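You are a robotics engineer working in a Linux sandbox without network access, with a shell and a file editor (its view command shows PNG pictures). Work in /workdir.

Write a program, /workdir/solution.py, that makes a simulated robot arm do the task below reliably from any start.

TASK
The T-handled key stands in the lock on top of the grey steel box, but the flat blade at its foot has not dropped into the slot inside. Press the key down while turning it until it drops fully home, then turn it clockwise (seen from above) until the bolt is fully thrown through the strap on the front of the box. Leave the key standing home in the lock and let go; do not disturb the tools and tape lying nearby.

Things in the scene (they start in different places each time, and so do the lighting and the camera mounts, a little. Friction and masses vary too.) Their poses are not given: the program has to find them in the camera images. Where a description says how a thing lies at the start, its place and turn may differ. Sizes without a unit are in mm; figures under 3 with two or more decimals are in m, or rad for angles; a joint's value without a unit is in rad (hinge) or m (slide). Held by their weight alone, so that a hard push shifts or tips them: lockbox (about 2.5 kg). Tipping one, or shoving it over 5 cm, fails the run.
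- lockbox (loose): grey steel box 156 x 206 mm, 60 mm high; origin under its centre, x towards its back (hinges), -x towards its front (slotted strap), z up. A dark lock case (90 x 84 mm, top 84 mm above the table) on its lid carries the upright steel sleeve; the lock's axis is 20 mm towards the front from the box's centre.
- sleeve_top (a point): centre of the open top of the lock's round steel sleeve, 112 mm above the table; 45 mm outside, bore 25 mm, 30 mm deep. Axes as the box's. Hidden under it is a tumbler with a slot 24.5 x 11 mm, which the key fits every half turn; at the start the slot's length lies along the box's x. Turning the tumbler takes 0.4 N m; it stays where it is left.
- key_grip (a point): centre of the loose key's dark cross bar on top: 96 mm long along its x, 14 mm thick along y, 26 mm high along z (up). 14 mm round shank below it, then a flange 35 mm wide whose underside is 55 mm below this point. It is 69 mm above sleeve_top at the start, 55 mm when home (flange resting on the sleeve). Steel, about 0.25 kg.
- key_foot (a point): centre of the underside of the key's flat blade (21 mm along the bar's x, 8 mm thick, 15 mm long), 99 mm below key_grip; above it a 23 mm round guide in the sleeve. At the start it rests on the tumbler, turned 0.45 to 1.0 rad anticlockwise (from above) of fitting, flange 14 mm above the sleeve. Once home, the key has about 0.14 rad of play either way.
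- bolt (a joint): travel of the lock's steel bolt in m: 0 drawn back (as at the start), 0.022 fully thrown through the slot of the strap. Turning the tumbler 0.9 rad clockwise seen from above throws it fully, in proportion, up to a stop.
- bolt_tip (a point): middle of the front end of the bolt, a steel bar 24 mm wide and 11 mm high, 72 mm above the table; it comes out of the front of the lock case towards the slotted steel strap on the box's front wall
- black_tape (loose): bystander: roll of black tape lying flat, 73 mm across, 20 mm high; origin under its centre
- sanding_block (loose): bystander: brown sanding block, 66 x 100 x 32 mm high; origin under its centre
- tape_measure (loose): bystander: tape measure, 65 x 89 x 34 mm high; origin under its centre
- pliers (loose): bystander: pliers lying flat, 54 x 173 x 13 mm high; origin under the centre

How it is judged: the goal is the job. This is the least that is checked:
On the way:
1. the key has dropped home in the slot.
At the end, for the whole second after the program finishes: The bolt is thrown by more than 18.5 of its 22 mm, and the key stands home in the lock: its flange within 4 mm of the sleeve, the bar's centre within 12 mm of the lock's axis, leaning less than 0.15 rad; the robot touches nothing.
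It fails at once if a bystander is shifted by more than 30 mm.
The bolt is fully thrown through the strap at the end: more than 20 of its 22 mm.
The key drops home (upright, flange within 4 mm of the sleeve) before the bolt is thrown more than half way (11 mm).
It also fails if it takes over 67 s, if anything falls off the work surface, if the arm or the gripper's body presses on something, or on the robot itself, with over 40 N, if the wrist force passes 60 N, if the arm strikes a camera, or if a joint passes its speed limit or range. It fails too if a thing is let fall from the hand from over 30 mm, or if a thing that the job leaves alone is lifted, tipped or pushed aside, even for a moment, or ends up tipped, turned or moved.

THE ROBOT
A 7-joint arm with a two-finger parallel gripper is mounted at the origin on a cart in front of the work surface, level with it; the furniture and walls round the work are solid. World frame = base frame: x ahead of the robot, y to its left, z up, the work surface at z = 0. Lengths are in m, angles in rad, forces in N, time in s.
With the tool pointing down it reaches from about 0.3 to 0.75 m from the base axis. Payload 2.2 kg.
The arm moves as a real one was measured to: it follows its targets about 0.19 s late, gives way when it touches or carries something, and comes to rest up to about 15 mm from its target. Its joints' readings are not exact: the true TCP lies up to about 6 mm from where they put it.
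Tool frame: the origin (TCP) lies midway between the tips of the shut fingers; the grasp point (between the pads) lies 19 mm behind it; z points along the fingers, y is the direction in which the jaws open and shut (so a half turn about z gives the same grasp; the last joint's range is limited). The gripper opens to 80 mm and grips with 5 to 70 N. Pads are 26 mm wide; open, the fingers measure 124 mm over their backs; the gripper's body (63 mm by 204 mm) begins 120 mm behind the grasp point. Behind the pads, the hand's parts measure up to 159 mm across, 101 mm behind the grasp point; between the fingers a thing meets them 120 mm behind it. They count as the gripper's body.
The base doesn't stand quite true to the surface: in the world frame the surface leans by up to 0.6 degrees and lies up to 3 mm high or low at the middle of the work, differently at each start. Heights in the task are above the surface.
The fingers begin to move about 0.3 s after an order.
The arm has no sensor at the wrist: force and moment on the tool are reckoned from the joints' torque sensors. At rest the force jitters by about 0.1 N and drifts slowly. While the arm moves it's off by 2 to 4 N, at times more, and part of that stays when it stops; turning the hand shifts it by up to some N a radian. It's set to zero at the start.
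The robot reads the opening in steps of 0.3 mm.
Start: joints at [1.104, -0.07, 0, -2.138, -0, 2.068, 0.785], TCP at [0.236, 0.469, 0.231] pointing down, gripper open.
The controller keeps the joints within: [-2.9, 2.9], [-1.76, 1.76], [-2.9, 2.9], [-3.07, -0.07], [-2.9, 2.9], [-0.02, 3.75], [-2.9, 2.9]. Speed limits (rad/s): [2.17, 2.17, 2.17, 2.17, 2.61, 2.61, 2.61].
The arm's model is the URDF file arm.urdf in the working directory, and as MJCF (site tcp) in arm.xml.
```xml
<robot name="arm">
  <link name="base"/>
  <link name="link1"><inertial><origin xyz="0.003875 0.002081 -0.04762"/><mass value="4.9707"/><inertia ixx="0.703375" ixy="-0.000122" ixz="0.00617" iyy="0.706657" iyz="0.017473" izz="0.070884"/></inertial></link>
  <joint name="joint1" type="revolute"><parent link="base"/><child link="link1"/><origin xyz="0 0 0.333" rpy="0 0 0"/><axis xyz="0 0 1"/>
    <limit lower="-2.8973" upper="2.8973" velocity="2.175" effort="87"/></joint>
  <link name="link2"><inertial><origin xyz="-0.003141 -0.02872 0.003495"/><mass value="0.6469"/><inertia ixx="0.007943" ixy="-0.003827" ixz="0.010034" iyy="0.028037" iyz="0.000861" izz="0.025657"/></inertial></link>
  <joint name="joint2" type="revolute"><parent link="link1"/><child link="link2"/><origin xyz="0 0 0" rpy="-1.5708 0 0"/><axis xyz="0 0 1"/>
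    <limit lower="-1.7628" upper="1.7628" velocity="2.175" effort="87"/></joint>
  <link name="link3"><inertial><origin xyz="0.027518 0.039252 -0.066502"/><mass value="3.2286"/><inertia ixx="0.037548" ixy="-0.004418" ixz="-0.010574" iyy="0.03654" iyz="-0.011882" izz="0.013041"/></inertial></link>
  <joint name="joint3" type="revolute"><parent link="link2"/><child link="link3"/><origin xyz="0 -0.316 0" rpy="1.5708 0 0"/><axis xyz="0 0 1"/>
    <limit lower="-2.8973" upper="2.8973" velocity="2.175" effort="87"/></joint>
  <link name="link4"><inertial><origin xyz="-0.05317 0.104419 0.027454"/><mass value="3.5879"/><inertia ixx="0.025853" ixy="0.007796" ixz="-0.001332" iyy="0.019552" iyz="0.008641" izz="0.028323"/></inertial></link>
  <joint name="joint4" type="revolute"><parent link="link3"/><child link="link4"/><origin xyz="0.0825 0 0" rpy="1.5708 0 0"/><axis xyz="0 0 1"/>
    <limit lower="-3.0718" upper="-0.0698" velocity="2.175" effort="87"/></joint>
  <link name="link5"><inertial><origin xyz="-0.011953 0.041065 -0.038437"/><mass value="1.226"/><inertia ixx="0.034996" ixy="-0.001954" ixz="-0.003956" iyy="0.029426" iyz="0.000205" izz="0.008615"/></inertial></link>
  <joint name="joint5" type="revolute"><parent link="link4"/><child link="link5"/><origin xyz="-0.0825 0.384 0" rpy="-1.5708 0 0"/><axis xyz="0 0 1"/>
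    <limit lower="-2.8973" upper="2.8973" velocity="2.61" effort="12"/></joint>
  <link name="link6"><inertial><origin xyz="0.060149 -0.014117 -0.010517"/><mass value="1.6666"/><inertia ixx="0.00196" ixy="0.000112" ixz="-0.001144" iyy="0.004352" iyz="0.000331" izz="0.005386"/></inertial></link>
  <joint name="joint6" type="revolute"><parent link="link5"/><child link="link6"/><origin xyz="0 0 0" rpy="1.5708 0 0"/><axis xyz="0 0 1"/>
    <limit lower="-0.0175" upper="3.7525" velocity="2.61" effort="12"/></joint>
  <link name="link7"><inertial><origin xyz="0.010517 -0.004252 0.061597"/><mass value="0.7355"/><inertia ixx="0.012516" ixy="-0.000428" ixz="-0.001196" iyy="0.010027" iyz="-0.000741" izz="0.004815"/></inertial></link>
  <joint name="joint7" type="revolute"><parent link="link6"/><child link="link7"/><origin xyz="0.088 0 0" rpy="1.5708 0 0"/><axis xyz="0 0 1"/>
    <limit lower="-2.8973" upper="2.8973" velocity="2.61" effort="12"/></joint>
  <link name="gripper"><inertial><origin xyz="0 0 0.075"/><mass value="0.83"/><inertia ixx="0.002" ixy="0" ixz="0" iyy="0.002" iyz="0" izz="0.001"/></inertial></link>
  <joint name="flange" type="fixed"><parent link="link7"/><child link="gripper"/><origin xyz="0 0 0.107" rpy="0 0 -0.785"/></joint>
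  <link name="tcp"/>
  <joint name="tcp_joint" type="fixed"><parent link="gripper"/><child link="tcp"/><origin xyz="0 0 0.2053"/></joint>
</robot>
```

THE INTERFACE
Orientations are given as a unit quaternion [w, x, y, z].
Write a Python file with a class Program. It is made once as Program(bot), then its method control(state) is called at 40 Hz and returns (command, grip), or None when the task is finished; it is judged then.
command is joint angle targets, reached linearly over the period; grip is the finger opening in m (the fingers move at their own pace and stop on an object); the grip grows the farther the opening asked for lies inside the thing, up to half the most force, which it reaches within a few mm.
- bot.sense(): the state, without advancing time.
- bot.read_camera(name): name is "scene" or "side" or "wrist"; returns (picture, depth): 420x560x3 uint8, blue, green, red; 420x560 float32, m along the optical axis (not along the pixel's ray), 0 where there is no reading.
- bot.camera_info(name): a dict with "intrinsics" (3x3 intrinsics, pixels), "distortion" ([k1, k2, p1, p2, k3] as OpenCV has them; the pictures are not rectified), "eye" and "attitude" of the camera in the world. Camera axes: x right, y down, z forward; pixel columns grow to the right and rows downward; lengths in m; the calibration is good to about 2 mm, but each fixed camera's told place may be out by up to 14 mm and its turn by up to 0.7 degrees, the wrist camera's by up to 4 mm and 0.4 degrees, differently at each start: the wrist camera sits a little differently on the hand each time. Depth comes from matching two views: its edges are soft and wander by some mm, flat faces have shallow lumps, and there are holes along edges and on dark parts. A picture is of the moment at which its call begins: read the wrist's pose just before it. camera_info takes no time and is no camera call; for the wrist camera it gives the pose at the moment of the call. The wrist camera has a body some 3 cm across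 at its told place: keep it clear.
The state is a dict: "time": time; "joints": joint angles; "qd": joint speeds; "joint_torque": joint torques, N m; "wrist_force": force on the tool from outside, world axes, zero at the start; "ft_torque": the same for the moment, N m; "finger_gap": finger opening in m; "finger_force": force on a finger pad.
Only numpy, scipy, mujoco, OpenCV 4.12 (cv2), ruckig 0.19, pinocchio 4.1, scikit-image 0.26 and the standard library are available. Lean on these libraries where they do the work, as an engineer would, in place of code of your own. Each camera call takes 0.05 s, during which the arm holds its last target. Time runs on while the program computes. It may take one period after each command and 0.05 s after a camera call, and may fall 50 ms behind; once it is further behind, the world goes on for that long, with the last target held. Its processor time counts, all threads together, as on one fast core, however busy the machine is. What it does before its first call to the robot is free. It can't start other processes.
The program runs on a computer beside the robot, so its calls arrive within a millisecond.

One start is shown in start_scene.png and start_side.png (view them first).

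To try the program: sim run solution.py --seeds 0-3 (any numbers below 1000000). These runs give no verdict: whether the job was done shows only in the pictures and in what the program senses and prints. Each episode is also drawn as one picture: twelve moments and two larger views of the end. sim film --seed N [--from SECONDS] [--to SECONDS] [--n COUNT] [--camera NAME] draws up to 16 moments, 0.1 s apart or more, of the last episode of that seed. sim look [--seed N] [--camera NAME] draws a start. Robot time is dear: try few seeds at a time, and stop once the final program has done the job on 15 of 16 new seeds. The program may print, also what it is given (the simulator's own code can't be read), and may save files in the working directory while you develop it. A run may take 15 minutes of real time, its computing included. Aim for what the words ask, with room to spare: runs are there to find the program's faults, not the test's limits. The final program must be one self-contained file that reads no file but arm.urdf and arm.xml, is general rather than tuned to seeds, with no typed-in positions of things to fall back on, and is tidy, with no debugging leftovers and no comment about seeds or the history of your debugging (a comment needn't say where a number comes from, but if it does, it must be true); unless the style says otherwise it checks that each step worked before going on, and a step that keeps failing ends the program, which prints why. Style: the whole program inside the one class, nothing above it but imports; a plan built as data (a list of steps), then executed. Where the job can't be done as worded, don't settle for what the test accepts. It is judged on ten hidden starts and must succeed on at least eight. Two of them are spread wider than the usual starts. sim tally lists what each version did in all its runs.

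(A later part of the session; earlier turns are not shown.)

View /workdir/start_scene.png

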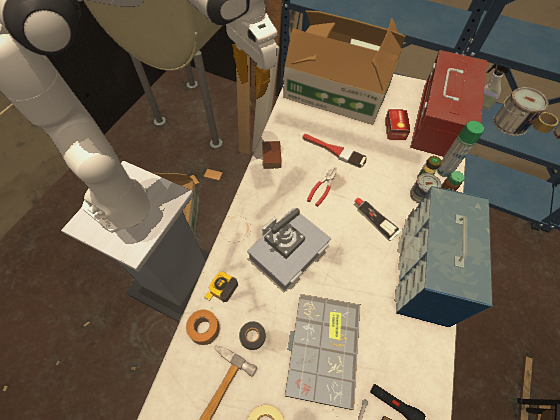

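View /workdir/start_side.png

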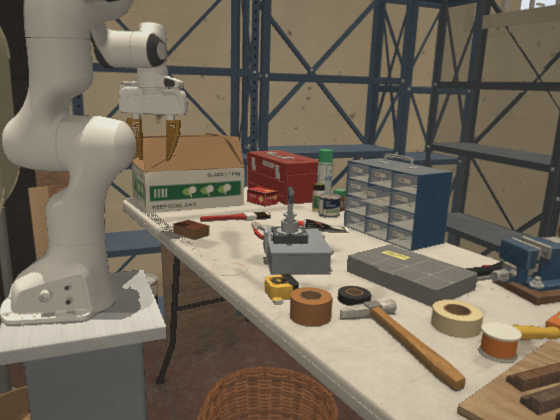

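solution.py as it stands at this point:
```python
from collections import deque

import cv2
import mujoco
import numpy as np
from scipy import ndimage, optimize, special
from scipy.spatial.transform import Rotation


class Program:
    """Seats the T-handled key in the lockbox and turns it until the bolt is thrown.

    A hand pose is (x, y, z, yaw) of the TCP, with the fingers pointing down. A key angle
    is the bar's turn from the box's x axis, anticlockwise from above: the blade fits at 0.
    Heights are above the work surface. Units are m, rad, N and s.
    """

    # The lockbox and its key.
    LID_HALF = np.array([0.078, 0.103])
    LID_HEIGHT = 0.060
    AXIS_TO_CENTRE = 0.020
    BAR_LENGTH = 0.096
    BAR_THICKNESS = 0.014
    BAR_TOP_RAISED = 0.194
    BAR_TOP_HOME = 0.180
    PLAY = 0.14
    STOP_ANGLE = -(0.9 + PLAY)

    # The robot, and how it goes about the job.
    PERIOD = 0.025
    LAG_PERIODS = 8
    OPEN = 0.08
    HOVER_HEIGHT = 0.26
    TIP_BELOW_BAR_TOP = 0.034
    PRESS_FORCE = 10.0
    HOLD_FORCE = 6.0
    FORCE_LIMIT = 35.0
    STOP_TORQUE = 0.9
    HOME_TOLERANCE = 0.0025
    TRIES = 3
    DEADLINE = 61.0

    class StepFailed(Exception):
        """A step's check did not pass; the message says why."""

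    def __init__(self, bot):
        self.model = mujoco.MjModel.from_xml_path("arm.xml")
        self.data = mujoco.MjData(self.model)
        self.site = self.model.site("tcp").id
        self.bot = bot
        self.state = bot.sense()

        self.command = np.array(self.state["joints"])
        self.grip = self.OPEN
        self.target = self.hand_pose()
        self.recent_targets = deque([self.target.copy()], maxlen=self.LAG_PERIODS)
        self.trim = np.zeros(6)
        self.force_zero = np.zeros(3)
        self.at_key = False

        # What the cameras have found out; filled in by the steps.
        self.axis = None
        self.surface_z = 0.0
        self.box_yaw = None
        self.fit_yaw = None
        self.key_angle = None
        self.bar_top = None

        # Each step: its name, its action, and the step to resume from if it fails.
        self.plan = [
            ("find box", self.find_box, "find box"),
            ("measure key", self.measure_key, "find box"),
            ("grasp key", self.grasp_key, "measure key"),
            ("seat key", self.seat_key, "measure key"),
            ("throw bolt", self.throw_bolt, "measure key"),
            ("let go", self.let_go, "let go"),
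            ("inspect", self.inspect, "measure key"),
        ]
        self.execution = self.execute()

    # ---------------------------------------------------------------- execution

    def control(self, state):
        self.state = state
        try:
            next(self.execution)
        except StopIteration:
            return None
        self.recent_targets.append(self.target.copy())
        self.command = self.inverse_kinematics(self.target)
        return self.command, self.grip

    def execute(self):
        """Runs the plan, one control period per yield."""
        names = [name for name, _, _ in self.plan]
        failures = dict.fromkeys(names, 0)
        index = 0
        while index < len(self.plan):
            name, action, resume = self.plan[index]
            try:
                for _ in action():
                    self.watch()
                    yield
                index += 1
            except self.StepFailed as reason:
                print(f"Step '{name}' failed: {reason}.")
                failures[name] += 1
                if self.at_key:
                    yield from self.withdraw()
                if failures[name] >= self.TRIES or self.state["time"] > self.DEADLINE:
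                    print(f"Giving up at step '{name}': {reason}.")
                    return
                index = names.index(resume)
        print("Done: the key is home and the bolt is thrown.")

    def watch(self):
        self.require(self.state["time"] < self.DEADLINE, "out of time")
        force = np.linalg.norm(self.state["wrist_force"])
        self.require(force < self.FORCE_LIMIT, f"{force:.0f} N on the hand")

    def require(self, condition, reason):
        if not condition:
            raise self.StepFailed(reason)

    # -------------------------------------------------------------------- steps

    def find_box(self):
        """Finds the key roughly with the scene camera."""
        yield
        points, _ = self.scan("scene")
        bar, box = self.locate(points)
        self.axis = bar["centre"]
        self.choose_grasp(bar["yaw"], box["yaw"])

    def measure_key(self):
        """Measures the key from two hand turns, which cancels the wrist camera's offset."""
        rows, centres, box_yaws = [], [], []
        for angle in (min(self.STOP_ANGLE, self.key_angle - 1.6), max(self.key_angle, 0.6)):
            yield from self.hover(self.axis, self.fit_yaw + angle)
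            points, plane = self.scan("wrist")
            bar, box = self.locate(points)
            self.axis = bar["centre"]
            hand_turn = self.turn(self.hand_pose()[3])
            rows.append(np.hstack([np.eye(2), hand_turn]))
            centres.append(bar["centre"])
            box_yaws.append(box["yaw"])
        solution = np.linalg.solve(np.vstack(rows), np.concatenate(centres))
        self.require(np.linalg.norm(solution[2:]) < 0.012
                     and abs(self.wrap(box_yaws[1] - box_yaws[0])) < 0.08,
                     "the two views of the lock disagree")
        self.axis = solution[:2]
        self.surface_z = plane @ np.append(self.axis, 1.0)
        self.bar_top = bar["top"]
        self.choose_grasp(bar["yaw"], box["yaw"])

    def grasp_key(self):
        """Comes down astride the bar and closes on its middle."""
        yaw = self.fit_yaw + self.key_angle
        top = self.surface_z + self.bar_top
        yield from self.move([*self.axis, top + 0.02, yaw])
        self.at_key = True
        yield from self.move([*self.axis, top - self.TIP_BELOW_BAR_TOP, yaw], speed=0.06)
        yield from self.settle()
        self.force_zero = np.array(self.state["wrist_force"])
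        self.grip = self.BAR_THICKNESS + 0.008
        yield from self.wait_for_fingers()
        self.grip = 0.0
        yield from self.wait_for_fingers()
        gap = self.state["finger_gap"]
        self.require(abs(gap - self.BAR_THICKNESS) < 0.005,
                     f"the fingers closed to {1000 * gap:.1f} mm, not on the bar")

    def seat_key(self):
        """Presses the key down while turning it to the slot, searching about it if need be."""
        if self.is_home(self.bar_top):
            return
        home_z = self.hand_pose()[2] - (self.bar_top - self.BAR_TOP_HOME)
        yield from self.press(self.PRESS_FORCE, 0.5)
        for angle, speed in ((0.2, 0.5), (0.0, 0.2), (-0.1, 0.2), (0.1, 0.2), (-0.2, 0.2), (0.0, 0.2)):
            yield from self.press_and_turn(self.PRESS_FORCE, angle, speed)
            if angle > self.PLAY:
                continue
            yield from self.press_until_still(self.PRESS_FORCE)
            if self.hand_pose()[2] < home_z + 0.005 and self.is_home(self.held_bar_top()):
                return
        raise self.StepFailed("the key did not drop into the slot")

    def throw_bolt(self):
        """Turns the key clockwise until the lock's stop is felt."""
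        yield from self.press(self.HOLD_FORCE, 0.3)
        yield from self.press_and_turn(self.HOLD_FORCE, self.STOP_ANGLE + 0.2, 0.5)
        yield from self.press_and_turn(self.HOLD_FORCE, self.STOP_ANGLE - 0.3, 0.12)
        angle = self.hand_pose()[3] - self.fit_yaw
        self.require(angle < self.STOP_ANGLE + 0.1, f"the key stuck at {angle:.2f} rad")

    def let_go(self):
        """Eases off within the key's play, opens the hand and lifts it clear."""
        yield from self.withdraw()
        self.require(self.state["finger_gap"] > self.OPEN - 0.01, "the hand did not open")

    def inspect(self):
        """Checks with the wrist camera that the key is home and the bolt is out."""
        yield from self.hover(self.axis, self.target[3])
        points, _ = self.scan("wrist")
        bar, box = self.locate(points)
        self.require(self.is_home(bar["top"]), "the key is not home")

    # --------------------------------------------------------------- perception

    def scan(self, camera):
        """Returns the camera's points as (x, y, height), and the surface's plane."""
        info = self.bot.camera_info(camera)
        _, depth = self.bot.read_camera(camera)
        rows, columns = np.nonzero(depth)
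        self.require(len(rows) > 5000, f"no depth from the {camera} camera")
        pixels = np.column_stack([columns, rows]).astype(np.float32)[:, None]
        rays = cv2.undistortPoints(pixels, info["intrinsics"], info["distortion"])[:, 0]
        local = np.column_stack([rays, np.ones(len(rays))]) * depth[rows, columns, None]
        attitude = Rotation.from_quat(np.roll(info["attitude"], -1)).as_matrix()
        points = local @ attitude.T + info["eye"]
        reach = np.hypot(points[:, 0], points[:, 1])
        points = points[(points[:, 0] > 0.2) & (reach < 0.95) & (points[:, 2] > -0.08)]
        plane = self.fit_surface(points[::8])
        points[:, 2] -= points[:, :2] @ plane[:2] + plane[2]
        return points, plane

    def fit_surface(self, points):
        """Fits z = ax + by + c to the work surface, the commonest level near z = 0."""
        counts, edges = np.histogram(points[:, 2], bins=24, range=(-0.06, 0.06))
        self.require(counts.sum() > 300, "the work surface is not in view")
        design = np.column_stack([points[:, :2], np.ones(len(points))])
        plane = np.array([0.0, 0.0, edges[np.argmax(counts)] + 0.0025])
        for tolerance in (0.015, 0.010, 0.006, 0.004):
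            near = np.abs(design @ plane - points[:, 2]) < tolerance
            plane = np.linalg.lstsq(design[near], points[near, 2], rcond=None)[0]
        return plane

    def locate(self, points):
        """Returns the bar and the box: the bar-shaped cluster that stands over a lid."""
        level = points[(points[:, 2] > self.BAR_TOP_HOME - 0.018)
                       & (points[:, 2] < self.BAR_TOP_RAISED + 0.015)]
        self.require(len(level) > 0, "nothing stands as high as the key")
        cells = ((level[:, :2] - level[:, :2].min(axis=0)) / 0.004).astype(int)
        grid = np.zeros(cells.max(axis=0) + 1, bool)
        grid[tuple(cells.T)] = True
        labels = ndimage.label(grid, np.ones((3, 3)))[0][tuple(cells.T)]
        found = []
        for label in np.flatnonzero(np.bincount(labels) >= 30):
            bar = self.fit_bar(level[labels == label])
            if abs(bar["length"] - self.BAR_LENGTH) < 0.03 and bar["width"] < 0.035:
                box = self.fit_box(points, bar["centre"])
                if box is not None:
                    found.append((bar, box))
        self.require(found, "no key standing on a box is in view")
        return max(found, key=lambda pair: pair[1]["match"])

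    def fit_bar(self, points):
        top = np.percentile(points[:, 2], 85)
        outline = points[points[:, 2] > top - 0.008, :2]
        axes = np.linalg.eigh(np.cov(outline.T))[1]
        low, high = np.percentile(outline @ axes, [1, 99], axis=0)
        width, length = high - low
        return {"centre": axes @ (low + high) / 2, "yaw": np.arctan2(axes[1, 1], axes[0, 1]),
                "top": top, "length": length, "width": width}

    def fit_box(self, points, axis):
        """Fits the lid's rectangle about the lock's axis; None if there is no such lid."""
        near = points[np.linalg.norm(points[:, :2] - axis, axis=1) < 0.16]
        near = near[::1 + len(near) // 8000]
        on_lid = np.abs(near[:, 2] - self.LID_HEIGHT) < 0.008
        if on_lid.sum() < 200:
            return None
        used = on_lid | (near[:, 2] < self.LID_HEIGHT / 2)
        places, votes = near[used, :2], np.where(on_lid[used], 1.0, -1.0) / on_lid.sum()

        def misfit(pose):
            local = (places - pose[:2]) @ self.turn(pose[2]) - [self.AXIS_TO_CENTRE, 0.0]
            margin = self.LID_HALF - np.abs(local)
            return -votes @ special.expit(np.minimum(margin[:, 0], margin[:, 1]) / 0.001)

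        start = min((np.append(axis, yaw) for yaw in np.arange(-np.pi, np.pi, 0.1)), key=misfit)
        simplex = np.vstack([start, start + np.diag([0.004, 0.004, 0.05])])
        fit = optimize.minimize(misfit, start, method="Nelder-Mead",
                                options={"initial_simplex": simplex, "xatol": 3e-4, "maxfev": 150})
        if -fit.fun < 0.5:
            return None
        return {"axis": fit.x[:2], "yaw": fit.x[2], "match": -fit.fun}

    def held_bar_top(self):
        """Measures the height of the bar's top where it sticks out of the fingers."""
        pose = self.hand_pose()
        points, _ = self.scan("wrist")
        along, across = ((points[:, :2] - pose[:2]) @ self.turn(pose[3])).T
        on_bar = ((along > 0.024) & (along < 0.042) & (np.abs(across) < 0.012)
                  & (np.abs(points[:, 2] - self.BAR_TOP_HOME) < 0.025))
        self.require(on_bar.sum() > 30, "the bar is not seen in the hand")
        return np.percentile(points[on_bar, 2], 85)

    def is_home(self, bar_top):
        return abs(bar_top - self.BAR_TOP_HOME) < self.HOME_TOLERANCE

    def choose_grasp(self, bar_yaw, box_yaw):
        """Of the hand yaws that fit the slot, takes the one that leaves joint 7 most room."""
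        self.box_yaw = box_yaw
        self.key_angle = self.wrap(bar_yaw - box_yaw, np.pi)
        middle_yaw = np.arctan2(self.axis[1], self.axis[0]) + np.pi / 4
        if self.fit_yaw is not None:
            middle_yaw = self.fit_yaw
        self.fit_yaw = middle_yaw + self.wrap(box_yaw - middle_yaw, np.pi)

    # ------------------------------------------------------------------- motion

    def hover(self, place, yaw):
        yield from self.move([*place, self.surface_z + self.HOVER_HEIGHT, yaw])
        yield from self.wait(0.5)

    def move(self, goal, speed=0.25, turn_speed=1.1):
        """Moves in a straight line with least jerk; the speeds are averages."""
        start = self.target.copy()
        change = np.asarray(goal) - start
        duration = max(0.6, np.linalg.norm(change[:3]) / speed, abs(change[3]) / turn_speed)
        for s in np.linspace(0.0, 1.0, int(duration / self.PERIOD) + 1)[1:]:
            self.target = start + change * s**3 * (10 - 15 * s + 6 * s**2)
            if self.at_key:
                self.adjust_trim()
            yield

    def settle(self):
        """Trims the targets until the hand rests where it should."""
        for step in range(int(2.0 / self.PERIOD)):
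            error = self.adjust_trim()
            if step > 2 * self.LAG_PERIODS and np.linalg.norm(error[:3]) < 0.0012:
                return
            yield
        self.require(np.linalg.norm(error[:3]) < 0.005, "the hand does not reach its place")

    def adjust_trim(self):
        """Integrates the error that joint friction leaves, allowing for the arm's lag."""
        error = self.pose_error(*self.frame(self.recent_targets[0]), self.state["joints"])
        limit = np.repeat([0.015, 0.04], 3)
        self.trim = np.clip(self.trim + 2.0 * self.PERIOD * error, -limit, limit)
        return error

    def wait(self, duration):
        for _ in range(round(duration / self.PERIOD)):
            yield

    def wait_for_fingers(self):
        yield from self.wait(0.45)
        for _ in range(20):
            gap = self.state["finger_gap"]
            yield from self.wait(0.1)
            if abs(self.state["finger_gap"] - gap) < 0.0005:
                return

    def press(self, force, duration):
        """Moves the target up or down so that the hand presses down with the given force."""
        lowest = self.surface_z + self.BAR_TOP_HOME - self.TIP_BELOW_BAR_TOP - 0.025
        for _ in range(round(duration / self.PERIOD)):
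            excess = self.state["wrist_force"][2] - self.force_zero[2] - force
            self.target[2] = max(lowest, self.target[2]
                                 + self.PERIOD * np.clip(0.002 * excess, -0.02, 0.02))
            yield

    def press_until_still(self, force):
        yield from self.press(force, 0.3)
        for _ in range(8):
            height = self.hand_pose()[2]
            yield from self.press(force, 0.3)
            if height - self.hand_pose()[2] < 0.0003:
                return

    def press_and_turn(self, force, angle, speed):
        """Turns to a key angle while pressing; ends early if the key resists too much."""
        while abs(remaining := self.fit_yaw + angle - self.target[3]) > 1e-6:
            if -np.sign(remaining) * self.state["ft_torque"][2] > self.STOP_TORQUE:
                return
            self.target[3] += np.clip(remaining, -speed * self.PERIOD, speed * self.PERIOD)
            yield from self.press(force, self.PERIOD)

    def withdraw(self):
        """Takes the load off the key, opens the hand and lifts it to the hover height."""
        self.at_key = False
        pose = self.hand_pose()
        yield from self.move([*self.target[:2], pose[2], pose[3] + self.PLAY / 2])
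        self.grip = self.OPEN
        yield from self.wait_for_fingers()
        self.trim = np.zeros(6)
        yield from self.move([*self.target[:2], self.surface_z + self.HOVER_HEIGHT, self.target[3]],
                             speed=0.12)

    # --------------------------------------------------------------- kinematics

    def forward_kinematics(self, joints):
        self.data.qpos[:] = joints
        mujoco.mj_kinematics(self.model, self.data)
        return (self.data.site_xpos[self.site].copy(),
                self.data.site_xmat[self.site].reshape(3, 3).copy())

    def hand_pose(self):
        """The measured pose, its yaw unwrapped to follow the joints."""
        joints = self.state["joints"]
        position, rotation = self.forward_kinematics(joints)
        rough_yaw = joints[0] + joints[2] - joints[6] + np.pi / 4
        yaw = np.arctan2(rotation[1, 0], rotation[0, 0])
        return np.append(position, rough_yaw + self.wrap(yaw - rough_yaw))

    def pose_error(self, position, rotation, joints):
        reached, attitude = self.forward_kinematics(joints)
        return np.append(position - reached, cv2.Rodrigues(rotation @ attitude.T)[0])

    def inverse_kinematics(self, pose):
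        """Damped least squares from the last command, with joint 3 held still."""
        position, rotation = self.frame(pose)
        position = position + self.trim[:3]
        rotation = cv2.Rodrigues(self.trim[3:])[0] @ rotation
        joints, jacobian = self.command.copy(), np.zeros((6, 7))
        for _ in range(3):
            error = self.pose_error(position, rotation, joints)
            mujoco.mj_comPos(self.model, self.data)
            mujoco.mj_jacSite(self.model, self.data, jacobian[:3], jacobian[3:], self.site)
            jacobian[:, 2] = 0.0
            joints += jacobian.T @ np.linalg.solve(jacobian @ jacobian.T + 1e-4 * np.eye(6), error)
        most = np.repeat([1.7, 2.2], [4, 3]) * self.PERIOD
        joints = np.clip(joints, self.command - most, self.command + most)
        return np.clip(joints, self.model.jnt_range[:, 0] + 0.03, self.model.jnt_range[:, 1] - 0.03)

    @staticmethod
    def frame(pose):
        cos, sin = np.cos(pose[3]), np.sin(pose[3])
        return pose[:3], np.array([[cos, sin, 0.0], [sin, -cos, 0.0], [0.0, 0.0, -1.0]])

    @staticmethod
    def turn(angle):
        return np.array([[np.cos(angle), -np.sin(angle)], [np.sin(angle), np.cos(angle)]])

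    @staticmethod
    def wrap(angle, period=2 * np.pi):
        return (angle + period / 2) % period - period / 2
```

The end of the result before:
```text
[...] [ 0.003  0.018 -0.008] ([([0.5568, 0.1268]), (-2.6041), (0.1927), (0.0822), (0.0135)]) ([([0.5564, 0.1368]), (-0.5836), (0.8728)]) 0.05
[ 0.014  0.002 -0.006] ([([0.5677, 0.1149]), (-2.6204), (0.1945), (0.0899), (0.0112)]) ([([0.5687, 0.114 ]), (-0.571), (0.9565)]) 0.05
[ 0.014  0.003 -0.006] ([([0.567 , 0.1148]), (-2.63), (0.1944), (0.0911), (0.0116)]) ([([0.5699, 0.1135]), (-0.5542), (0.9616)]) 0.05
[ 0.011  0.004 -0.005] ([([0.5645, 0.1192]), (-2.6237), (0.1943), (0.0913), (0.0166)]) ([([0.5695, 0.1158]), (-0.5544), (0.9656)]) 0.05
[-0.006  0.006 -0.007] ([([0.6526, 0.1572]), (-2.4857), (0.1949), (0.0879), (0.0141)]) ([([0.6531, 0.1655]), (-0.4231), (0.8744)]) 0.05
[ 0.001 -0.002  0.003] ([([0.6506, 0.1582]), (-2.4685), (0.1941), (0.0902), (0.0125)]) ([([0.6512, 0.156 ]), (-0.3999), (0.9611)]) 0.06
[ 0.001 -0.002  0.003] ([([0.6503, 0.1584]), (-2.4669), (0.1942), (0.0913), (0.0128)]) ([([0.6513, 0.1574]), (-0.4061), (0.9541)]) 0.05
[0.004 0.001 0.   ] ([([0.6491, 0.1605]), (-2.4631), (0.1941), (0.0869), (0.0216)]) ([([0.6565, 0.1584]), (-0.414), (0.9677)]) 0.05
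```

```bash
cd /workdir; python3 - <<'E'
s=open('solution.py').read()
a=s.index('    def choose_grasp'); b=s.index('    # ------------------------------------------------------------------- motion')
s=s[:a]+'''    def choose_grasp(self, bar_yaw, box_yaw):
        """Picks the shortest way to the slot that joint 7 can follow through to the stop."""
        nearest = self.wrap(bar_yaw - box_yaw, np.pi)
        options = []
        for angle in (nearest, nearest - np.pi):
            for fit_yaw in box_yaw + np.pi * np.arange(-2, 3):
                sweep = fit_yaw + np.array([angle, self.SEARCH_SPAN, self.STOP_ANGLE - self.OVERTURN])
                wrist = np.abs(self.wrist_angle(sweep)).max()
                options.append((wrist > self.WRIST_RANGE, abs(angle), wrist, angle, fit_yaw))
        *_, self.key_angle, self.fit_yaw = min(options)

    def wrist_angle(self, yaw):
        """Joint 7's angle with the hand over the lock at the given yaw."""
        return np.arctan2(self.axis[1], self.axis[0]) + np.pi / 4 - yaw

'''+s[b:]
s=s.replace("        self.box_yaw = None\n","")
s=s.replace("    HOME_TOLERANCE","    SEARCH_SPAN = 0.2\n    OVERTURN = 0.3\n    WRIST_RANGE = 2.8\n    HOME_TOLERANCE",1)
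s=s.replace('''        for angle in (min(self.STOP_ANGLE, self.key_angle - 1.6), max(self.key_angle, 0.6)):
            yield from self.hover(self.axis, self.fit_yaw + angle)
''','''        grasp_yaw = self.fit_yaw + self.key_angle
        for yaw in (grasp_yaw + np.copysign(2.0, self.wrist_angle(grasp_yaw)), grasp_yaw):
            yield from self.hover(self.axis, yaw)
''')
s=s.replace("self.STOP_ANGLE - 0.3, 0.12","self.STOP_ANGLE - self.OVERTURN, 0.12")
s=s.replace("((0.2, 0.5), (0.0, 0.2),","((np.copysign(0.2, self.key_angle), 0.3), (0.0, 0.2),").replace("if angle > self.PLAY:","if abs(angle) > self.PLAY:")
open('solution.py','w').write(s)
E
cat > dev/run.sh <<'E'
cd /workdir; cat solution.py dev/tail.py > dev/t.py; sim run dev/t.py --seeds $1
E
cat > dev/plot.py <<'E'
import sys,pickle,numpy as np
d=pickle.load(open(sys.argv[1],'rb')); n=int(sys.argv[2]) if len(sys.argv)>2 else 8
for st,step,t,p,tr in d['L'][::n]:
    if step in('grasp key','seat key','throw bolt','let go'):
        print('%5.2f %s ang %6.3f %6.3f z %.1f %.1f xy %s F %s Tz %.2f t7 %.2f gap %.1f ff %.0f'%(st['time'],step[:4],t[3]-d['fit'],p[3]-d['fit'],t[2]*1e3,p[2]*1e3,((p[:2]-t[:2])*1e3).round(1),st['wrist_force'].round(1),st['ft_torque'][2],st['joint_torque'][6],st['finger_gap']*1e3,st['finger_force']))
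E
sh dev/run.sh 2; python3 dev/plot.py $(ls -t dev/log_*|head -1)
```

```text
seed 2: ran (26.56 s, 0.06 s of it while the program computed)
  peaks (forces smoothed over 0.04 s; joint_speed as a share of its limit): {'wrist_N': 9.68, 'joint_speed': 0.78}
  printed:
    0.0 find box
       bar [558.6 125.9] top 192.5 len 85 ang 1.138 box [557.1 137.1] yaw -0.592 m 0.87
    0.0 measure key
       bar [569.3 113.4] top 194.2 len 90 ang 1.078 box [571.3 113.6] yaw -0.561 m 0.96
       bar [568.6 116.9] top 194.4 len 91 ang 1.084 box [572.1 117.1] yaw -0.567 m 0.97
    4.9 grasp key
    10.1 seat key
       held top 180.5
    15.1 throw bolt
    21.3 let go
    24.1 inspect
       bar [570.2 116.1] top 180.4 len 92 ang -1.027 box [571.6 114.8] yaw -0.703 m 0.97
    Done: the key is home and the bolt is thrown.
    dev/log_567_114.pkl
seed 2 drawn, picture: /workdir/pics/film_8_2.png
1 run
 5.01 gras ang  1.111  1.100 z 256.8 255.3 xy [-4. -0.] F [-0.1  2.2  1.3] Tz -0.05 t7 -0.38 gap 80.1 ff 0
 5.21 gras ang  1.095  1.100 z 232.9 253.4 xy [-3.5 -0.9] F [-2.   1.2  2.4] Tz 0.09 t7 0.05 gap 80.1 ff 0
 5.41 gras ang  1.084  1.100 z 216.5 236.3 xy [-5.8 -2.1] F [-1.8  1.4  2.2] Tz 0.09 t7 0.41 gap 80.1 ff 0
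 5.61 gras ang  1.084  1.096 z 214.2 215.2 xy [-6.7 -2.3] F [-1.4  1.  -1. ] Tz 0.07 t7 0.36 gap 80.1 ff 0
 5.81 gras ang  1.084  1.091 z 199.1 211.2 xy [-4.3 -1.8] F [-2.1  0.6  1.7] Tz 0.14 t7 0.43 gap 80.1 ff 0
 6.01 gras ang  1.084  1.088 z 176.8 202.3 xy [-2.1 -1.4] F [-1.5  2.2  1.1] Tz 0.04 t7 0.38 gap 80.1 ff 0
 6.21 gras ang  1.084  1.085 z 163.5 180.0 xy [-1.4 -1.3] F [-1.7  0.4  0.3] Tz 0.10 t7 0.39 gap 80.1 ff 0
 6.41 gras ang  1.084  1.084 z 162.3 161.6 xy [-1.  -1.3] F [-1.7  1.5 -0.4] Tz 0.06 t7 0.38 gap 80.1 ff 0
 6.61 gras ang  1.084  1.084 z 162.3 158.6 xy [ 0.1 -1.1] F [-3.4  1.  -0.3] Tz 0.22 t7 0.50 gap 80.1 ff 0
 6.81 gras ang  1.084  1.084 z 162.3 158.7 xy [ 0.5 -0.8] F [-2.1  0.6 -0.2] Tz 0.13 t7 0.44 gap 80.1 ff 0
 7.01 gras ang  1.084  1.084 z 162.3 158.8 xy [ 0.5 -0.6] F [-2.2  0.9  0.1] Tz 0.13 t7 0.46 gap 80.1 ff 0
 7.21 gras ang  1.084  1.084 z 162.3 158.8 xy [ 0.5 -0.5] F [-2.7  1.   0.2] Tz 0.16 t7 0.50 gap 80.1 ff 0
 7.41 gras ang  1.084  1.084 z 162.3 159.6 xy [ 0.8 -0.4] F [-2.5  1.8  0.2] Tz 0.12 t7 0.44 gap 80.1 ff 0
 7.61 gras ang  1.084  1.084 z 162.3 161.0 xy [ 1.2 -0.3] F [-2.5  1.1 -0.1] Tz 0.15 t7 0.46 gap 80.1 ff 0
 7.81 gras ang  1.084  1.084 z 162.3 161.9 xy [ 1.4 -0.2] F [-2.7  1.2 -1.6] Tz 0.15 t7 0.48 gap 80.1 ff 0
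 8.01 gras ang  1.084  1.084 z 162.3 162.1 xy [ 1.5 -0.2] F [-2.4  0.8 -1.2] Tz 0.15 t7 0.45 gap 80.1 ff 0
 8.21 gras ang  1.084  1.084 z 162.3 162.1 xy [ 1.5 -0.1] F [-2.4  0.8 -1.2] Tz 0.14 t7 0.47 gap 80.1 ff 0
 8.41 gras ang  1.084  1.084 z 162.3 162.1 xy [ 1.5 -0.1] F [-2.2  0.8 -0.9] Tz 0.13 t7 0.40 gap 80.1 ff 0
 8.61 gras ang  1.084  1.084 z 162.3 162.1 xy [ 1.4 -0. ] F [-2.1  0.4 -1.2] Tz 0.13 t7 0.47 gap 80.1 ff 0
 8.81 gras ang  1.084  1.084 z 162.3 162.1 xy [ 1.4 -0. ] F [-1.9  0.3 -1.1] Tz 0.13 t7 0.45 gap 69.2 ff 0
 9.01 gras ang  1.084  1.084 z 162.3 162.1 xy [ 1.4 -0. ] F [-2.   0.5 -1.2] Tz 0.11 t7 0.45 gap 49.4 ff 0
 9.21 gras ang  1.084  1.084 z 162.3 162.1 xy [ 1.4 -0. ] F [-2.   0.4 -1.2] Tz 0.13 t7 0.46 gap 29.4 ff 0
 9.41 gras ang  1.084  1.084 z 162.3 162.1 xy [ 1.4 -0. ] F [-2.1  0.4 -1.2] Tz 0.14 t7 0.45 gap 22.2 ff 0
 9.61 gras ang  1.084  1.084 z 162.3 162.1 xy [ 1.4 -0. ] F [-2.   0.6 -1.1] Tz 0.13 t7 0.43 gap 21.9 ff 0
 9.81 gras ang  1.084  1.084 z 162.3 162.1 xy [ 1.4 -0. ] F [-2.1  0.5 -1.2] Tz 0.14 t7 0.46 gap 21.9 ff 0
10.01 gras ang  1.084  1.083 z 162.3 162.1 xy [1.3 0.7] F [-2.4  0.1 -0.9] Tz 0.14 t7 0.48 gap 12.0 ff 35
10.21 seat ang  1.084  1.084 z 158.9 162.1 xy [1.3 0.9] F [-2.2  0.  -1. ] Tz 0.12 t7 0.45 gap 12.0 ff 35
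10.41 seat ang  1.084  1.084 z 155.0 162.1 xy [1.2 0.8] F [-2.1 -0.  -0.3] Tz 0.11 t7 0.42 gap 12.0 ff 35
10.61 seat ang  1.061  1.084 z 151.7 162.0 xy [1.1 0.8] F [-2.  -0.2  1. ] Tz 0.13 t7 0.42 gap 12.0 ff 35
10.81 seat ang  1.001  1.060 z 148.8 162.0 xy [1.1 0.8] F [-1.1  0.1  2.7] Tz 0.09 t7 0.46 gap 12.0 ff 35
11.01 seat ang  0.941  1.007 z 146.6 161.9 xy [1.2 0.8] F [-1.5 -1.1  4.4] Tz 0.11 t7 0.46 gap 12.0 ff 35
11.21 seat ang  0.881  0.948 z 145.2 161.8 xy [1.4 1. ] F [-2.5  0.5  6.5] Tz 0.14 t7 0.50 gap 12.0 ff 35
11.41 seat ang  0.821  0.888 z 144.4 161.8 xy [1.5 1.1] F [-3.   0.5  7.1] Tz 0.17 t7 0.49 gap 12.0 ff 35
11.61 seat ang  0.761  0.828 z 143.4 161.7 xy [1.6 1.2] F [-3.   1.7  6.2] Tz 0.14 t7 0.51 gap 12.0 ff 35
11.81 seat ang  0.701  0.769 z 142.8 161.7 xy [1.7 1.3] F [-1.   0.8  8.6] Tz -0.00 t7 0.34 gap 12.0 ff 35
12.01 seat ang  0.641  0.709 z 142.6 161.6 xy [1.7 1.4] F [-1.8  0.3  8.5] Tz 0.05 t7 0.40 gap 12.0 ff 35
12.21 seat ang  0.581  0.649 z 141.9 161.6 xy [1.7 1.4] F [-2.3  0.4  6.9] Tz 0.10 t7 0.41 gap 12.0 ff 35
12.41 seat ang  0.521  0.589 z 141.6 161.5 xy [1.7 1.4] F [-2.5  0.3  8.2] Tz 0.10 t7 0.39 gap 12.0 ff 35
12.61 seat ang  0.461  0.529 z 141.3 161.5 xy [1.7 1.4] F [-2.8 -0.1  7.5] Tz 0.11 t7 0.44 gap 12.0 ff 35
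12.81 seat ang  0.401  0.469 z 141.3 161.4 xy [1.7 1.4] F [-3.6  0.1  9. ] Tz 0.17 t7 0.48 gap 12.0 ff 35
13.01 seat ang  0.341  0.409 z 141.2 161.4 xy [1.7 1.4] F [-2.7  0.6  8. ] Tz 0.11 t7 0.48 gap 12.0 ff 35
13.21 seat ang  0.281  0.349 z 141.0 161.2 xy [1.6 1.5] F [-3.5  0.6  8.5] Tz 0.17 t7 0.49 gap 12.0 ff 35
13.41 seat ang  0.221  0.288 z 141.0 161.0 xy [1.4 1.6] F [-3.  -0.5  8.6] Tz 0.08 t7 0.42 gap 12.0 ff 35
13.61 seat ang  0.175  0.229 z 140.8 160.8 xy [1.3 1.7] F [-2.2  1.2  7.6] Tz 0.08 t7 0.34 gap 12.0 ff 35
13.81 seat ang  0.135  0.182 z 139.8 160.1 xy [1.  1.7] F [ 1.2  0.2 -0.8] Tz -0.03 t7 0.31 gap 12.0 ff 35
14.01 seat ang  0.095  0.140 z 136.4 147.7 xy [-0.1  1.6] F [-3.6 -0.2 10.1] Tz 0.11 t7 0.50 gap 12.0 ff 35
14.21 seat ang  0.055  0.100 z 134.4 147.9 xy [0.1 1.6] F [-0.2  1.7  4.2] Tz 0.06 t7 0.38 gap 12.0 ff 35
14.41 seat ang  0.015  0.060 z 132.5 147.9 xy [0.2 1.6] F [-0.5  1.7  5.1] Tz 0.09 t7 0.43 gap 12.0 ff 35
14.61 seat ang  0.000  0.021 z 131.0 147.9 xy [0.3 1.7] F [-0.6  2.2  6. ] Tz 0.11 t7 0.38 gap 12.0 ff 35
14.81 seat ang  0.000  0.005 z 129.6 147.9 xy [0.4 1.7] F [-1.5  1.2  5.5] Tz 0.11 t7 0.44 gap 12.0 ff 35
15.01 seat ang  0.000  0.002 z 128.6 147.8 xy [0.4 1.7] F [-1.7  1.2  6.8] Tz 0.12 t7 0.38 gap 12.0 ff 35
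15.26 thro ang  0.000  0.002 z 128.9 147.8 xy [0.4 1.7] F [-2.2  1.2  7.3] Tz 0.14 t7 0.46 gap 12.0 ff 35
15.46 thro ang -0.012  0.002 z 129.9 147.8 xy [0.4 1.7] F [-2.1  1.3  7.3] Tz 0.14 t7 0.47 gap 12.0 ff 35
15.66 thro ang -0.112 -0.021 z 130.7 147.9 xy [0.6 1.7] F [-1.4  1.3  5.2] Tz 0.14 t7 0.58 gap 12.0 ff 35
15.86 thro ang -0.212 -0.104 z 131.1 147.9 xy [0.8 1.8] F [-3.   1.1  8.1] Tz 0.20 t7 0.52 gap 12.0 ff 35
16.06 thro ang -0.312 -0.198 z 133.2 147.9 xy [0.8 1.8] F [-4.5 -0.5 10.2] Tz 0.35 t7 0.71 gap 12.0 ff 35
16.26 thro ang -0.413 -0.288 z 134.6 148.0 xy [0.9 1.8] F [-3.7 -1.4  7.2] Tz 0.45 t7 0.83 gap 12.3 ff 35
16.46 thro ang -0.513 -0.385 z 135.6 148.0 xy [0.9 1.8] F [-3.3  0.   7.7] Tz 0.52 t7 0.83 gap 12.3 ff 35
16.66 thro ang -0.613 -0.484 z 136.6 148.0 xy [0.9 1.8] F [-3.5 -0.8  7. ] Tz 0.47 t7 0.77 gap 12.3 ff 35
16.86 thro ang -0.713 -0.584 z 137.3 148.0 xy [0.9 1.8] F [-4.6 -1.7  6.7] Tz 0.45 t7 0.81 gap 12.3 ff 35
17.06 thro ang -0.813 -0.684 z 137.8 148.1 xy [0.9 1.8] F [-4.2 -1.   5.8] Tz 0.48 t7 0.79 gap 12.3 ff 35
17.26 thro ang -0.855 -0.781 z 138.1 148.1 xy [0.9 1.8] F [-4.2 -1.4  5.4] Tz 0.42 t7 0.64 gap 12.3 ff 35
17.46 thro ang -0.879 -0.829 z 138.4 148.1 xy [0.9 1.8] F [-3.7 -0.3  4.4] Tz 0.49 t7 0.75 gap 12.3 ff 35
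17.66 thro ang -0.903 -0.858 z 138.5 148.1 xy [0.9 1.8] F [-3.5 -1.2  5.5] Tz 0.43 t7 0.72 gap 12.3 ff 35
17.86 thro ang -0.927 -0.882 z 138.9 148.1 xy [0.9 1.8] F [-4.8 -1.3  5.9] Tz 0.41 t7 0.76 gap 12.3 ff 35
18.06 thro ang -0.951 -0.907 z 139.3 148.1 xy [0.9 1.8] F [-3.8 -1.2  6.2] Tz 0.42 t7 0.74 gap 12.3 ff 35
18.26 thro ang -0.975 -0.931 z 140.0 148.1 xy [0.9 1.8] F [-3.3  0.3  7.2] Tz 0.53 t7 0.89 gap 12.3 ff 35
18.46 thro ang -0.999 -0.955 z 140.7 148.1 xy [0.9 1.8] F [-4.4 -0.1  6.3] Tz 0.51 t7 0.83 gap 12.3 ff 35
18.66 thro ang -1.023 -0.979 z 140.8 148.1 xy [0.9 1.8] F [-3.7 -0.8  5.1] Tz 0.44 t7 0.77 gap 12.3 ff 35
18.86 thro ang -1.047 -1.003 z 140.9 148.1 xy [0.9 1.8] F [-3.8  0.2  5.3] Tz 0.52 t7 0.84 gap 12.3 ff 35
19.06 thro ang -1.071 -1.027 z 140.9 148.1 xy [0.9 1.8] F [-4.6 -0.1  4.6] Tz 0.47 t7 0.78 gap 12.3 ff 35
19.26 thro ang -1.095 -1.051 z 140.7 148.1 xy [0.9 1.8] F [-4.3  0.1  5. ] Tz 0.51 t7 0.83 gap 12.3 ff 35
19.46 thro ang -1.119 -1.075 z 140.6 148.1 xy [0.9 1.8] F [-2.7 -0.3  4.1] Tz 0.50 t7 0.79 gap 12.3 ff 35
19.66 thro ang -1.143 -1.099 z 140.5 148.1 xy [0.9 1.8] F [-4.6 -0.4  4.8] Tz 0.46 t7 0.79 gap 12.3 ff 35
19.86 thro ang -1.167 -1.123 z 140.4 148.1 xy [0.9 1.8] F [-4.4 -1.2  4.1] Tz 0.42 t7 0.71 gap 12.3 ff 35
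20.06 thro ang -1.191 -1.146 z 140.1 148.1 xy [0.9 1.8] F [-4.3 -1.1  3.5] Tz 0.45 t7 0.74 gap 12.3 ff 35
20.26 thro ang -1.215 -1.168 z 139.7 148.1 xy [0.9 1.8] F [-4.7 -0.9  4.2] Tz 0.57 t7 0.90 gap 12.5 ff 36
20.46 thro ang -1.239 -1.189 z 138.9 148.1 xy [0.9 1.9] F [-1.2 -0.3  1.4] Tz 0.49 t7 0.82 gap 12.5 ff 35
20.66 thro ang -1.263 -1.214 z 137.1 148.1 xy [0.8 2.1] F [0.5 0.  0.2] Tz 0.53 t7 0.83 gap 12.5 ff 35
20.86 thro ang -1.287 -1.238 z 135.3 148.1 xy [0.8 2.3] F [ 0.  -0.6  0.7] Tz 0.48 t7 0.78 gap 12.5 ff 35
21.06 thro ang -1.311 -1.261 z 134.1 148.0 xy [0.9 2.5] F [0.4 2.  1.5] Tz 0.66 t7 0.99 gap 12.5 ff 36
21.26 thro ang -1.335 -1.284 z 133.1 148.0 xy [1.1 2.7] F [-0.5  0.7  2.9] Tz 0.58 t7 0.87 gap 12.5 ff 36
21.46 let  ang -1.327 -1.306 z 134.7 148.0 xy [1.3 2.8] F [0.3 0.4 2.9] Tz 0.57 t7 0.84 gap 12.5 ff 36
21.66 let  ang -1.258 -1.308 z 143.4 148.0 xy [1.3 3. ] F [ 0.7 -0.3  3.5] Tz 0.52 t7 0.13 gap 12.5 ff 36
21.86 let  ang -1.223 -1.269 z 148.0 148.1 xy [1.5 3. ] F [ 0.4 -1.8 -0.4] Tz 0.13 t7 -0.11 gap 12.3 ff 35
22.06 let  ang -1.223 -1.245 z 148.0 148.2 xy [1.5 3. ] F [ 0.9 -2.5 -0.8] Tz 0.01 t7 -0.24 gap 12.3 ff 35
22.26 let  ang -1.223 -1.241 z 148.0 148.2 xy [1.5 3. ] F [ 0.7 -1.7 -0.2] Tz -0.06 t7 -0.27 gap 14.4 ff 1
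22.46 let  ang -1.223 -1.241 z 148.0 148.3 xy [1.6 3. ] F [ 0.7 -2.2  0.1] Tz -0.13 t7 -0.27 gap 32.8 ff 0
22.66 let  ang -1.223 -1.241 z 148.0 148.3 xy [1.5 3. ] F [ 0.7 -2.1 -0.3] Tz -0.14 t7 -0.32 gap 52.9 ff 0
22.86 let  ang -1.223 -1.241 z 148.0 148.3 xy [1.6 3. ] F [ 0.6 -2.  -0. ] Tz -0.13 t7 -0.31 gap 72.9 ff 0
23.06 let  ang -1.223 -1.241 z 148.0 148.3 xy [1.6 3. ] F [ 0.6 -2.2  0.2] Tz -0.13 t7 -0.31 gap 79.8 ff 0
23.26 let  ang -1.223 -1.241 z 150.3 148.3 xy [1.5 3. ] F [ 0.5 -1.9  0.5] Tz -0.14 t7 -0.50 gap 80.1 ff 0
23.46 let  ang -1.223 -1.237 z 175.0 148.1 xy [1.3 2.9] F [-0.1 -1.8  0.2] Tz -0.14 t7 -0.45 gap 80.1 ff 0
23.66 let  ang -1.223 -1.237 z 219.2 161.9 xy [1.2 3. ] F [-0.2 -0.9 -2.9] Tz -0.06 t7 -0.39 gap 80.1 ff 0
23.86 let  ang -1.223 -1.236 z 253.8 205.8 xy [2.6 3.5] F [2.3 0.5 0.7] Tz 0.10 t7 -0.24 gap 80.1 ff 0
24.06 let  ang -1.223 -1.236 z 261.9 247.8 xy [1.7 3.4] F [ 0.3 -1.2  2.9] Tz -0.06 t7 -0.42 gap 80.1 ff 0
```

```bash
cd /workdir; cat > dev/b.py <<'E'
import sys,pickle,numpy as np,cv2
out=[]
for f in sys.argv[1:]:
    d=pickle.load(open(f,'rb')); bar,box=d['last']; P=d['S'][-1][1]; a=box['yaw']
    L=(P[:,:2]-box['axis'])@np.array([[np.cos(a),-np.sin(a)],[np.sin(a),np.cos(a)]])
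    im=np.zeros((420,420,3),np.uint8); m=(abs(L[:,0]+.05)<.05)&(abs(L[:,1])<.05)
    col=cv2.applyColorMap(np.clip((P[m,2]-.05)/.05*255,0,255).astype(np.uint8)[:,None],cv2.COLORMAP_TURBO)[:,0]
    for p,c in zip(L[m],col): cv2.circle(im,(int((p[0]+.1)*4200),int((.05-p[1])*4200)),3,c.tolist(),-1)
    s=np.zeros((420,420,3),np.uint8); m&=abs(L[:,1])<.009
    for p,h in zip(L[m],P[m,2]): cv2.circle(s,(int((p[0]+.1)*4200),int((.11-h)*4200)),1,(255,255,255),-1)
    for k in range(10): cv2.line(s,(k*42,0),(k*42,420),(60,60,0)); cv2.line(s,(0,k*42),(420,k*42),(60,60,0))
    out.append(np.hstack([cv2.resize(d['im'][100:310,140:350],(420,420)),im,s]))
cv2.imwrite('dev/o.png',np.vstack(out))
E
python3 dev/b.py dev/log_567_114.pkl
cat > dev/k.py <<'E'
import numpy as np,mujoco,pickle,glob
from scipy.optimize import least_squares
m=mujoco.MjModel.from_xml_path('arm.xml'); d=mujoco.MjData(m)
def J(q,flange=False):
    d.qpos[:]=q; mujoco.mj_forward(m,d); j=np.zeros((6,7)); mujoco.mj_jacSite(m,d,j[:3],j[3:],0)
    if flange:
        f=np.zeros((6,7)); mujoco.mj_jacBody(m,d,f[:3],f[3:],m.body('gripper').id); return f
    return j
L=pickle.load(open('dev/log_567_114.pkl','rb'))['L']
q=[l[0]['joints'] for l in L if l[1]=='seat key'][0]
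for qq in (q,[0.39,-.15,0,-2.4,0,2.25,0],[.2,.45,0,-1.6,0,2.05,0]):
  for kx in (400,750):
    j=J(qq); f=J(qq,True); K=np.diag([40,30,50,25,35,25,10.])+f.T@np.diag([kx]*3+[15]*3)@f
    C=j@np.linalg.inv(K)@j.T
    print(kx,'wrench per -20mm',(np.linalg.inv(C)@[0,0,-.02,0,0,0]).round(2),'offset for 20N',(C@[0,0,-20,0,0,0]).round(4))
for l in L[::8]:
    if l[1]=='seat key': print(round(l[2][2],4), l[0]['wrist_force'].round(1), l[0]['ft_torque'].round(2), l[4].round(4))
E
python3 dev/k.py
```

View /workdir/dev/o.png

View /workdir/pics/film_8_2.png

```text
400 wrench per -20mm [ -1.21  -0.25 -12.23   0.4   -1.89   0.  ] offset for 20N [-0.014  -0.0029 -0.04   -0.0115  0.0542 -0.    ]
750 wrench per -20mm [ -1.21  -0.25 -19.23   0.41  -1.9    0.  ] offset for 20N [-0.0076 -0.0016 -0.0235 -0.0066  0.0313 -0.    ]
400 wrench per -20mm [  0.21   0.09 -13.73   0.68  -1.65  -0.  ] offset for 20N [-0.0156 -0.0064 -0.0372 -0.0229  0.0556  0.    ]
750 wrench per -20mm [  0.21   0.09 -20.73   0.68  -1.65  -0.  ] offset for 20N [-0.0085 -0.0035 -0.0225 -0.0135  0.0328  0.    ]
400 wrench per -20mm [ -3.3   -0.67 -11.55   0.48  -2.39  -0.  ] offset for 20N [-0.0114 -0.0023 -0.042  -0.0101  0.0501  0.    ]
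750 wrench per -20mm [ -3.3   -0.67 -18.55   0.48  -2.39  -0.  ] offset for 20N [-0.0064 -0.0013 -0.0242 -0.0058  0.0285  0.    ]
0.1589 [-2.2  0.  -1. ] [-0.05 -0.08  0.12] [ 0.0034  0.0051  0.0073  0.0137 -0.0149 -0.0125]
0.155 [-2.1 -0.  -0.3] [-0.04 -0.09  0.11] [ 0.0034  0.0051  0.0073  0.0137 -0.0149 -0.0125]
0.1517 [-2.  -0.2  1. ] [-0.02 -0.15  0.13] [ 0.0034  0.0051  0.0073  0.0137 -0.0149 -0.0125]
0.1488 [-1.1  0.1  2.7] [ 0.   -0.15  0.09] [ 0.0034  0.0051  0.0073  0.0137 -0.0149 -0.0125]
0.1466 [-1.5 -1.1  4.4] [ 0.04 -0.05  0.11] [ 0.0034  0.0051  0.0073  0.0137 -0.0149 -0.0125]
0.1452 [-2.5  0.5  6.5] [0.11 0.07 0.14] [ 0.0034  0.0051  0.0073  0.0137 -0.0149 -0.0125]
0.1444 [-3.   0.5  7.1] [0.12 0.12 0.17] [ 0.0034  0.0051  0.0073  0.0137 -0.0149 -0.0125]
0.1434 [-3.   1.7  6.2] [-0.04  0.16  0.14] [ 0.0034  0.0051  0.0073  0.0137 -0.0149 -0.0125]
0.1428 [-1.   0.8  8.6] [ 0.12  0.33 -0.  ] [ 0.0034  0.0051  0.0073  0.0137 -0.0149 -0.0125]
0.1426 [-1.8  0.3  8.5] [0.1  0.34 0.05] [ 0.0034  0.0051  0.0073  0.0137 -0.0149 -0.0125]
0.1419 [-2.3  0.4  6.9] [-0.05  0.35  0.1 ] [ 0.0034  0.0051  0.0073  0.0137 -0.0149 -0.0125]
0.1416 [-2.5  0.3  8.2] [-0.02  0.37  0.1 ] [ 0.0034  0.0051  0.0073  0.0137 -0.0149 -0.0125]
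0.1413 [-2.8 -0.1  7.5] [-0.09  0.41  0.11] [ 0.0034  0.0051  0.0073  0.0137 -0.0149 -0.0125]
0.1413 [-3.6  0.1  9. ] [0.01 0.4  0.17] [ 0.0034  0.0051  0.0073  0.0137 -0.0149 -0.0125]
0.1412 [-2.7  0.6  8. ] [-0.04  0.45  0.11] [ 0.0034  0.0051  0.0073  0.0137 -0.0149 -0.0125]
0.141 [-3.5  0.6  8.5] [0.01 0.44 0.17] [ 0.0034  0.0051  0.0073  0.0137 -0.0149 -0.0125]
0.141 [-3.  -0.5  8.6] [0.1  0.5  0.08] [ 0.0034  0.0051  0.0073  0.0137 -0.0149 -0.0125]
0.1408 [-2.2  1.2  7.6] [-0.06  0.53  0.08] [ 0.0034  0.0051  0.0073  0.0137 -0.0149 -0.0125]
0.1398 [ 1.2  0.2 -0.8] [-0.34 -0.12 -0.03] [ 0.0034  0.0051  0.0073  0.0137 -0.0149 -0.0125]
0.1364 [-3.6 -0.2 10.1] [-0.23  0.67  0.11] [ 0.0034  0.0051  0.0073  0.0137 -0.0149 -0.0125]
0.1344 [-0.2  1.7  4.2] [0.01 0.06 0.06] [ 0.0034  0.0051  0.0073  0.0137 -0.0149 -0.0125]
0.1325 [-0.5  1.7  5.1] [0.08 0.05 0.09] [ 0.0034  0.0051  0.0073  0.0137 -0.0149 -0.0125]
0.131 [-0.6  2.2  6. ] [0.   0.19 0.11] [ 0.0034  0.0051  0.0073  0.0137 -0.0149 -0.0125]
0.1296 [-1.5  1.2  5.5] [-0.11  0.32  0.11] [ 0.0034  0.0051  0.0073  0.0137 -0.0149 -0.0125]
0.1286 [-1.7  1.2  6.8] [-0.14  0.4   0.12] [ 0.0034  0.0051  0.0073  0.0137 -0.0149 -0.0125]
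```

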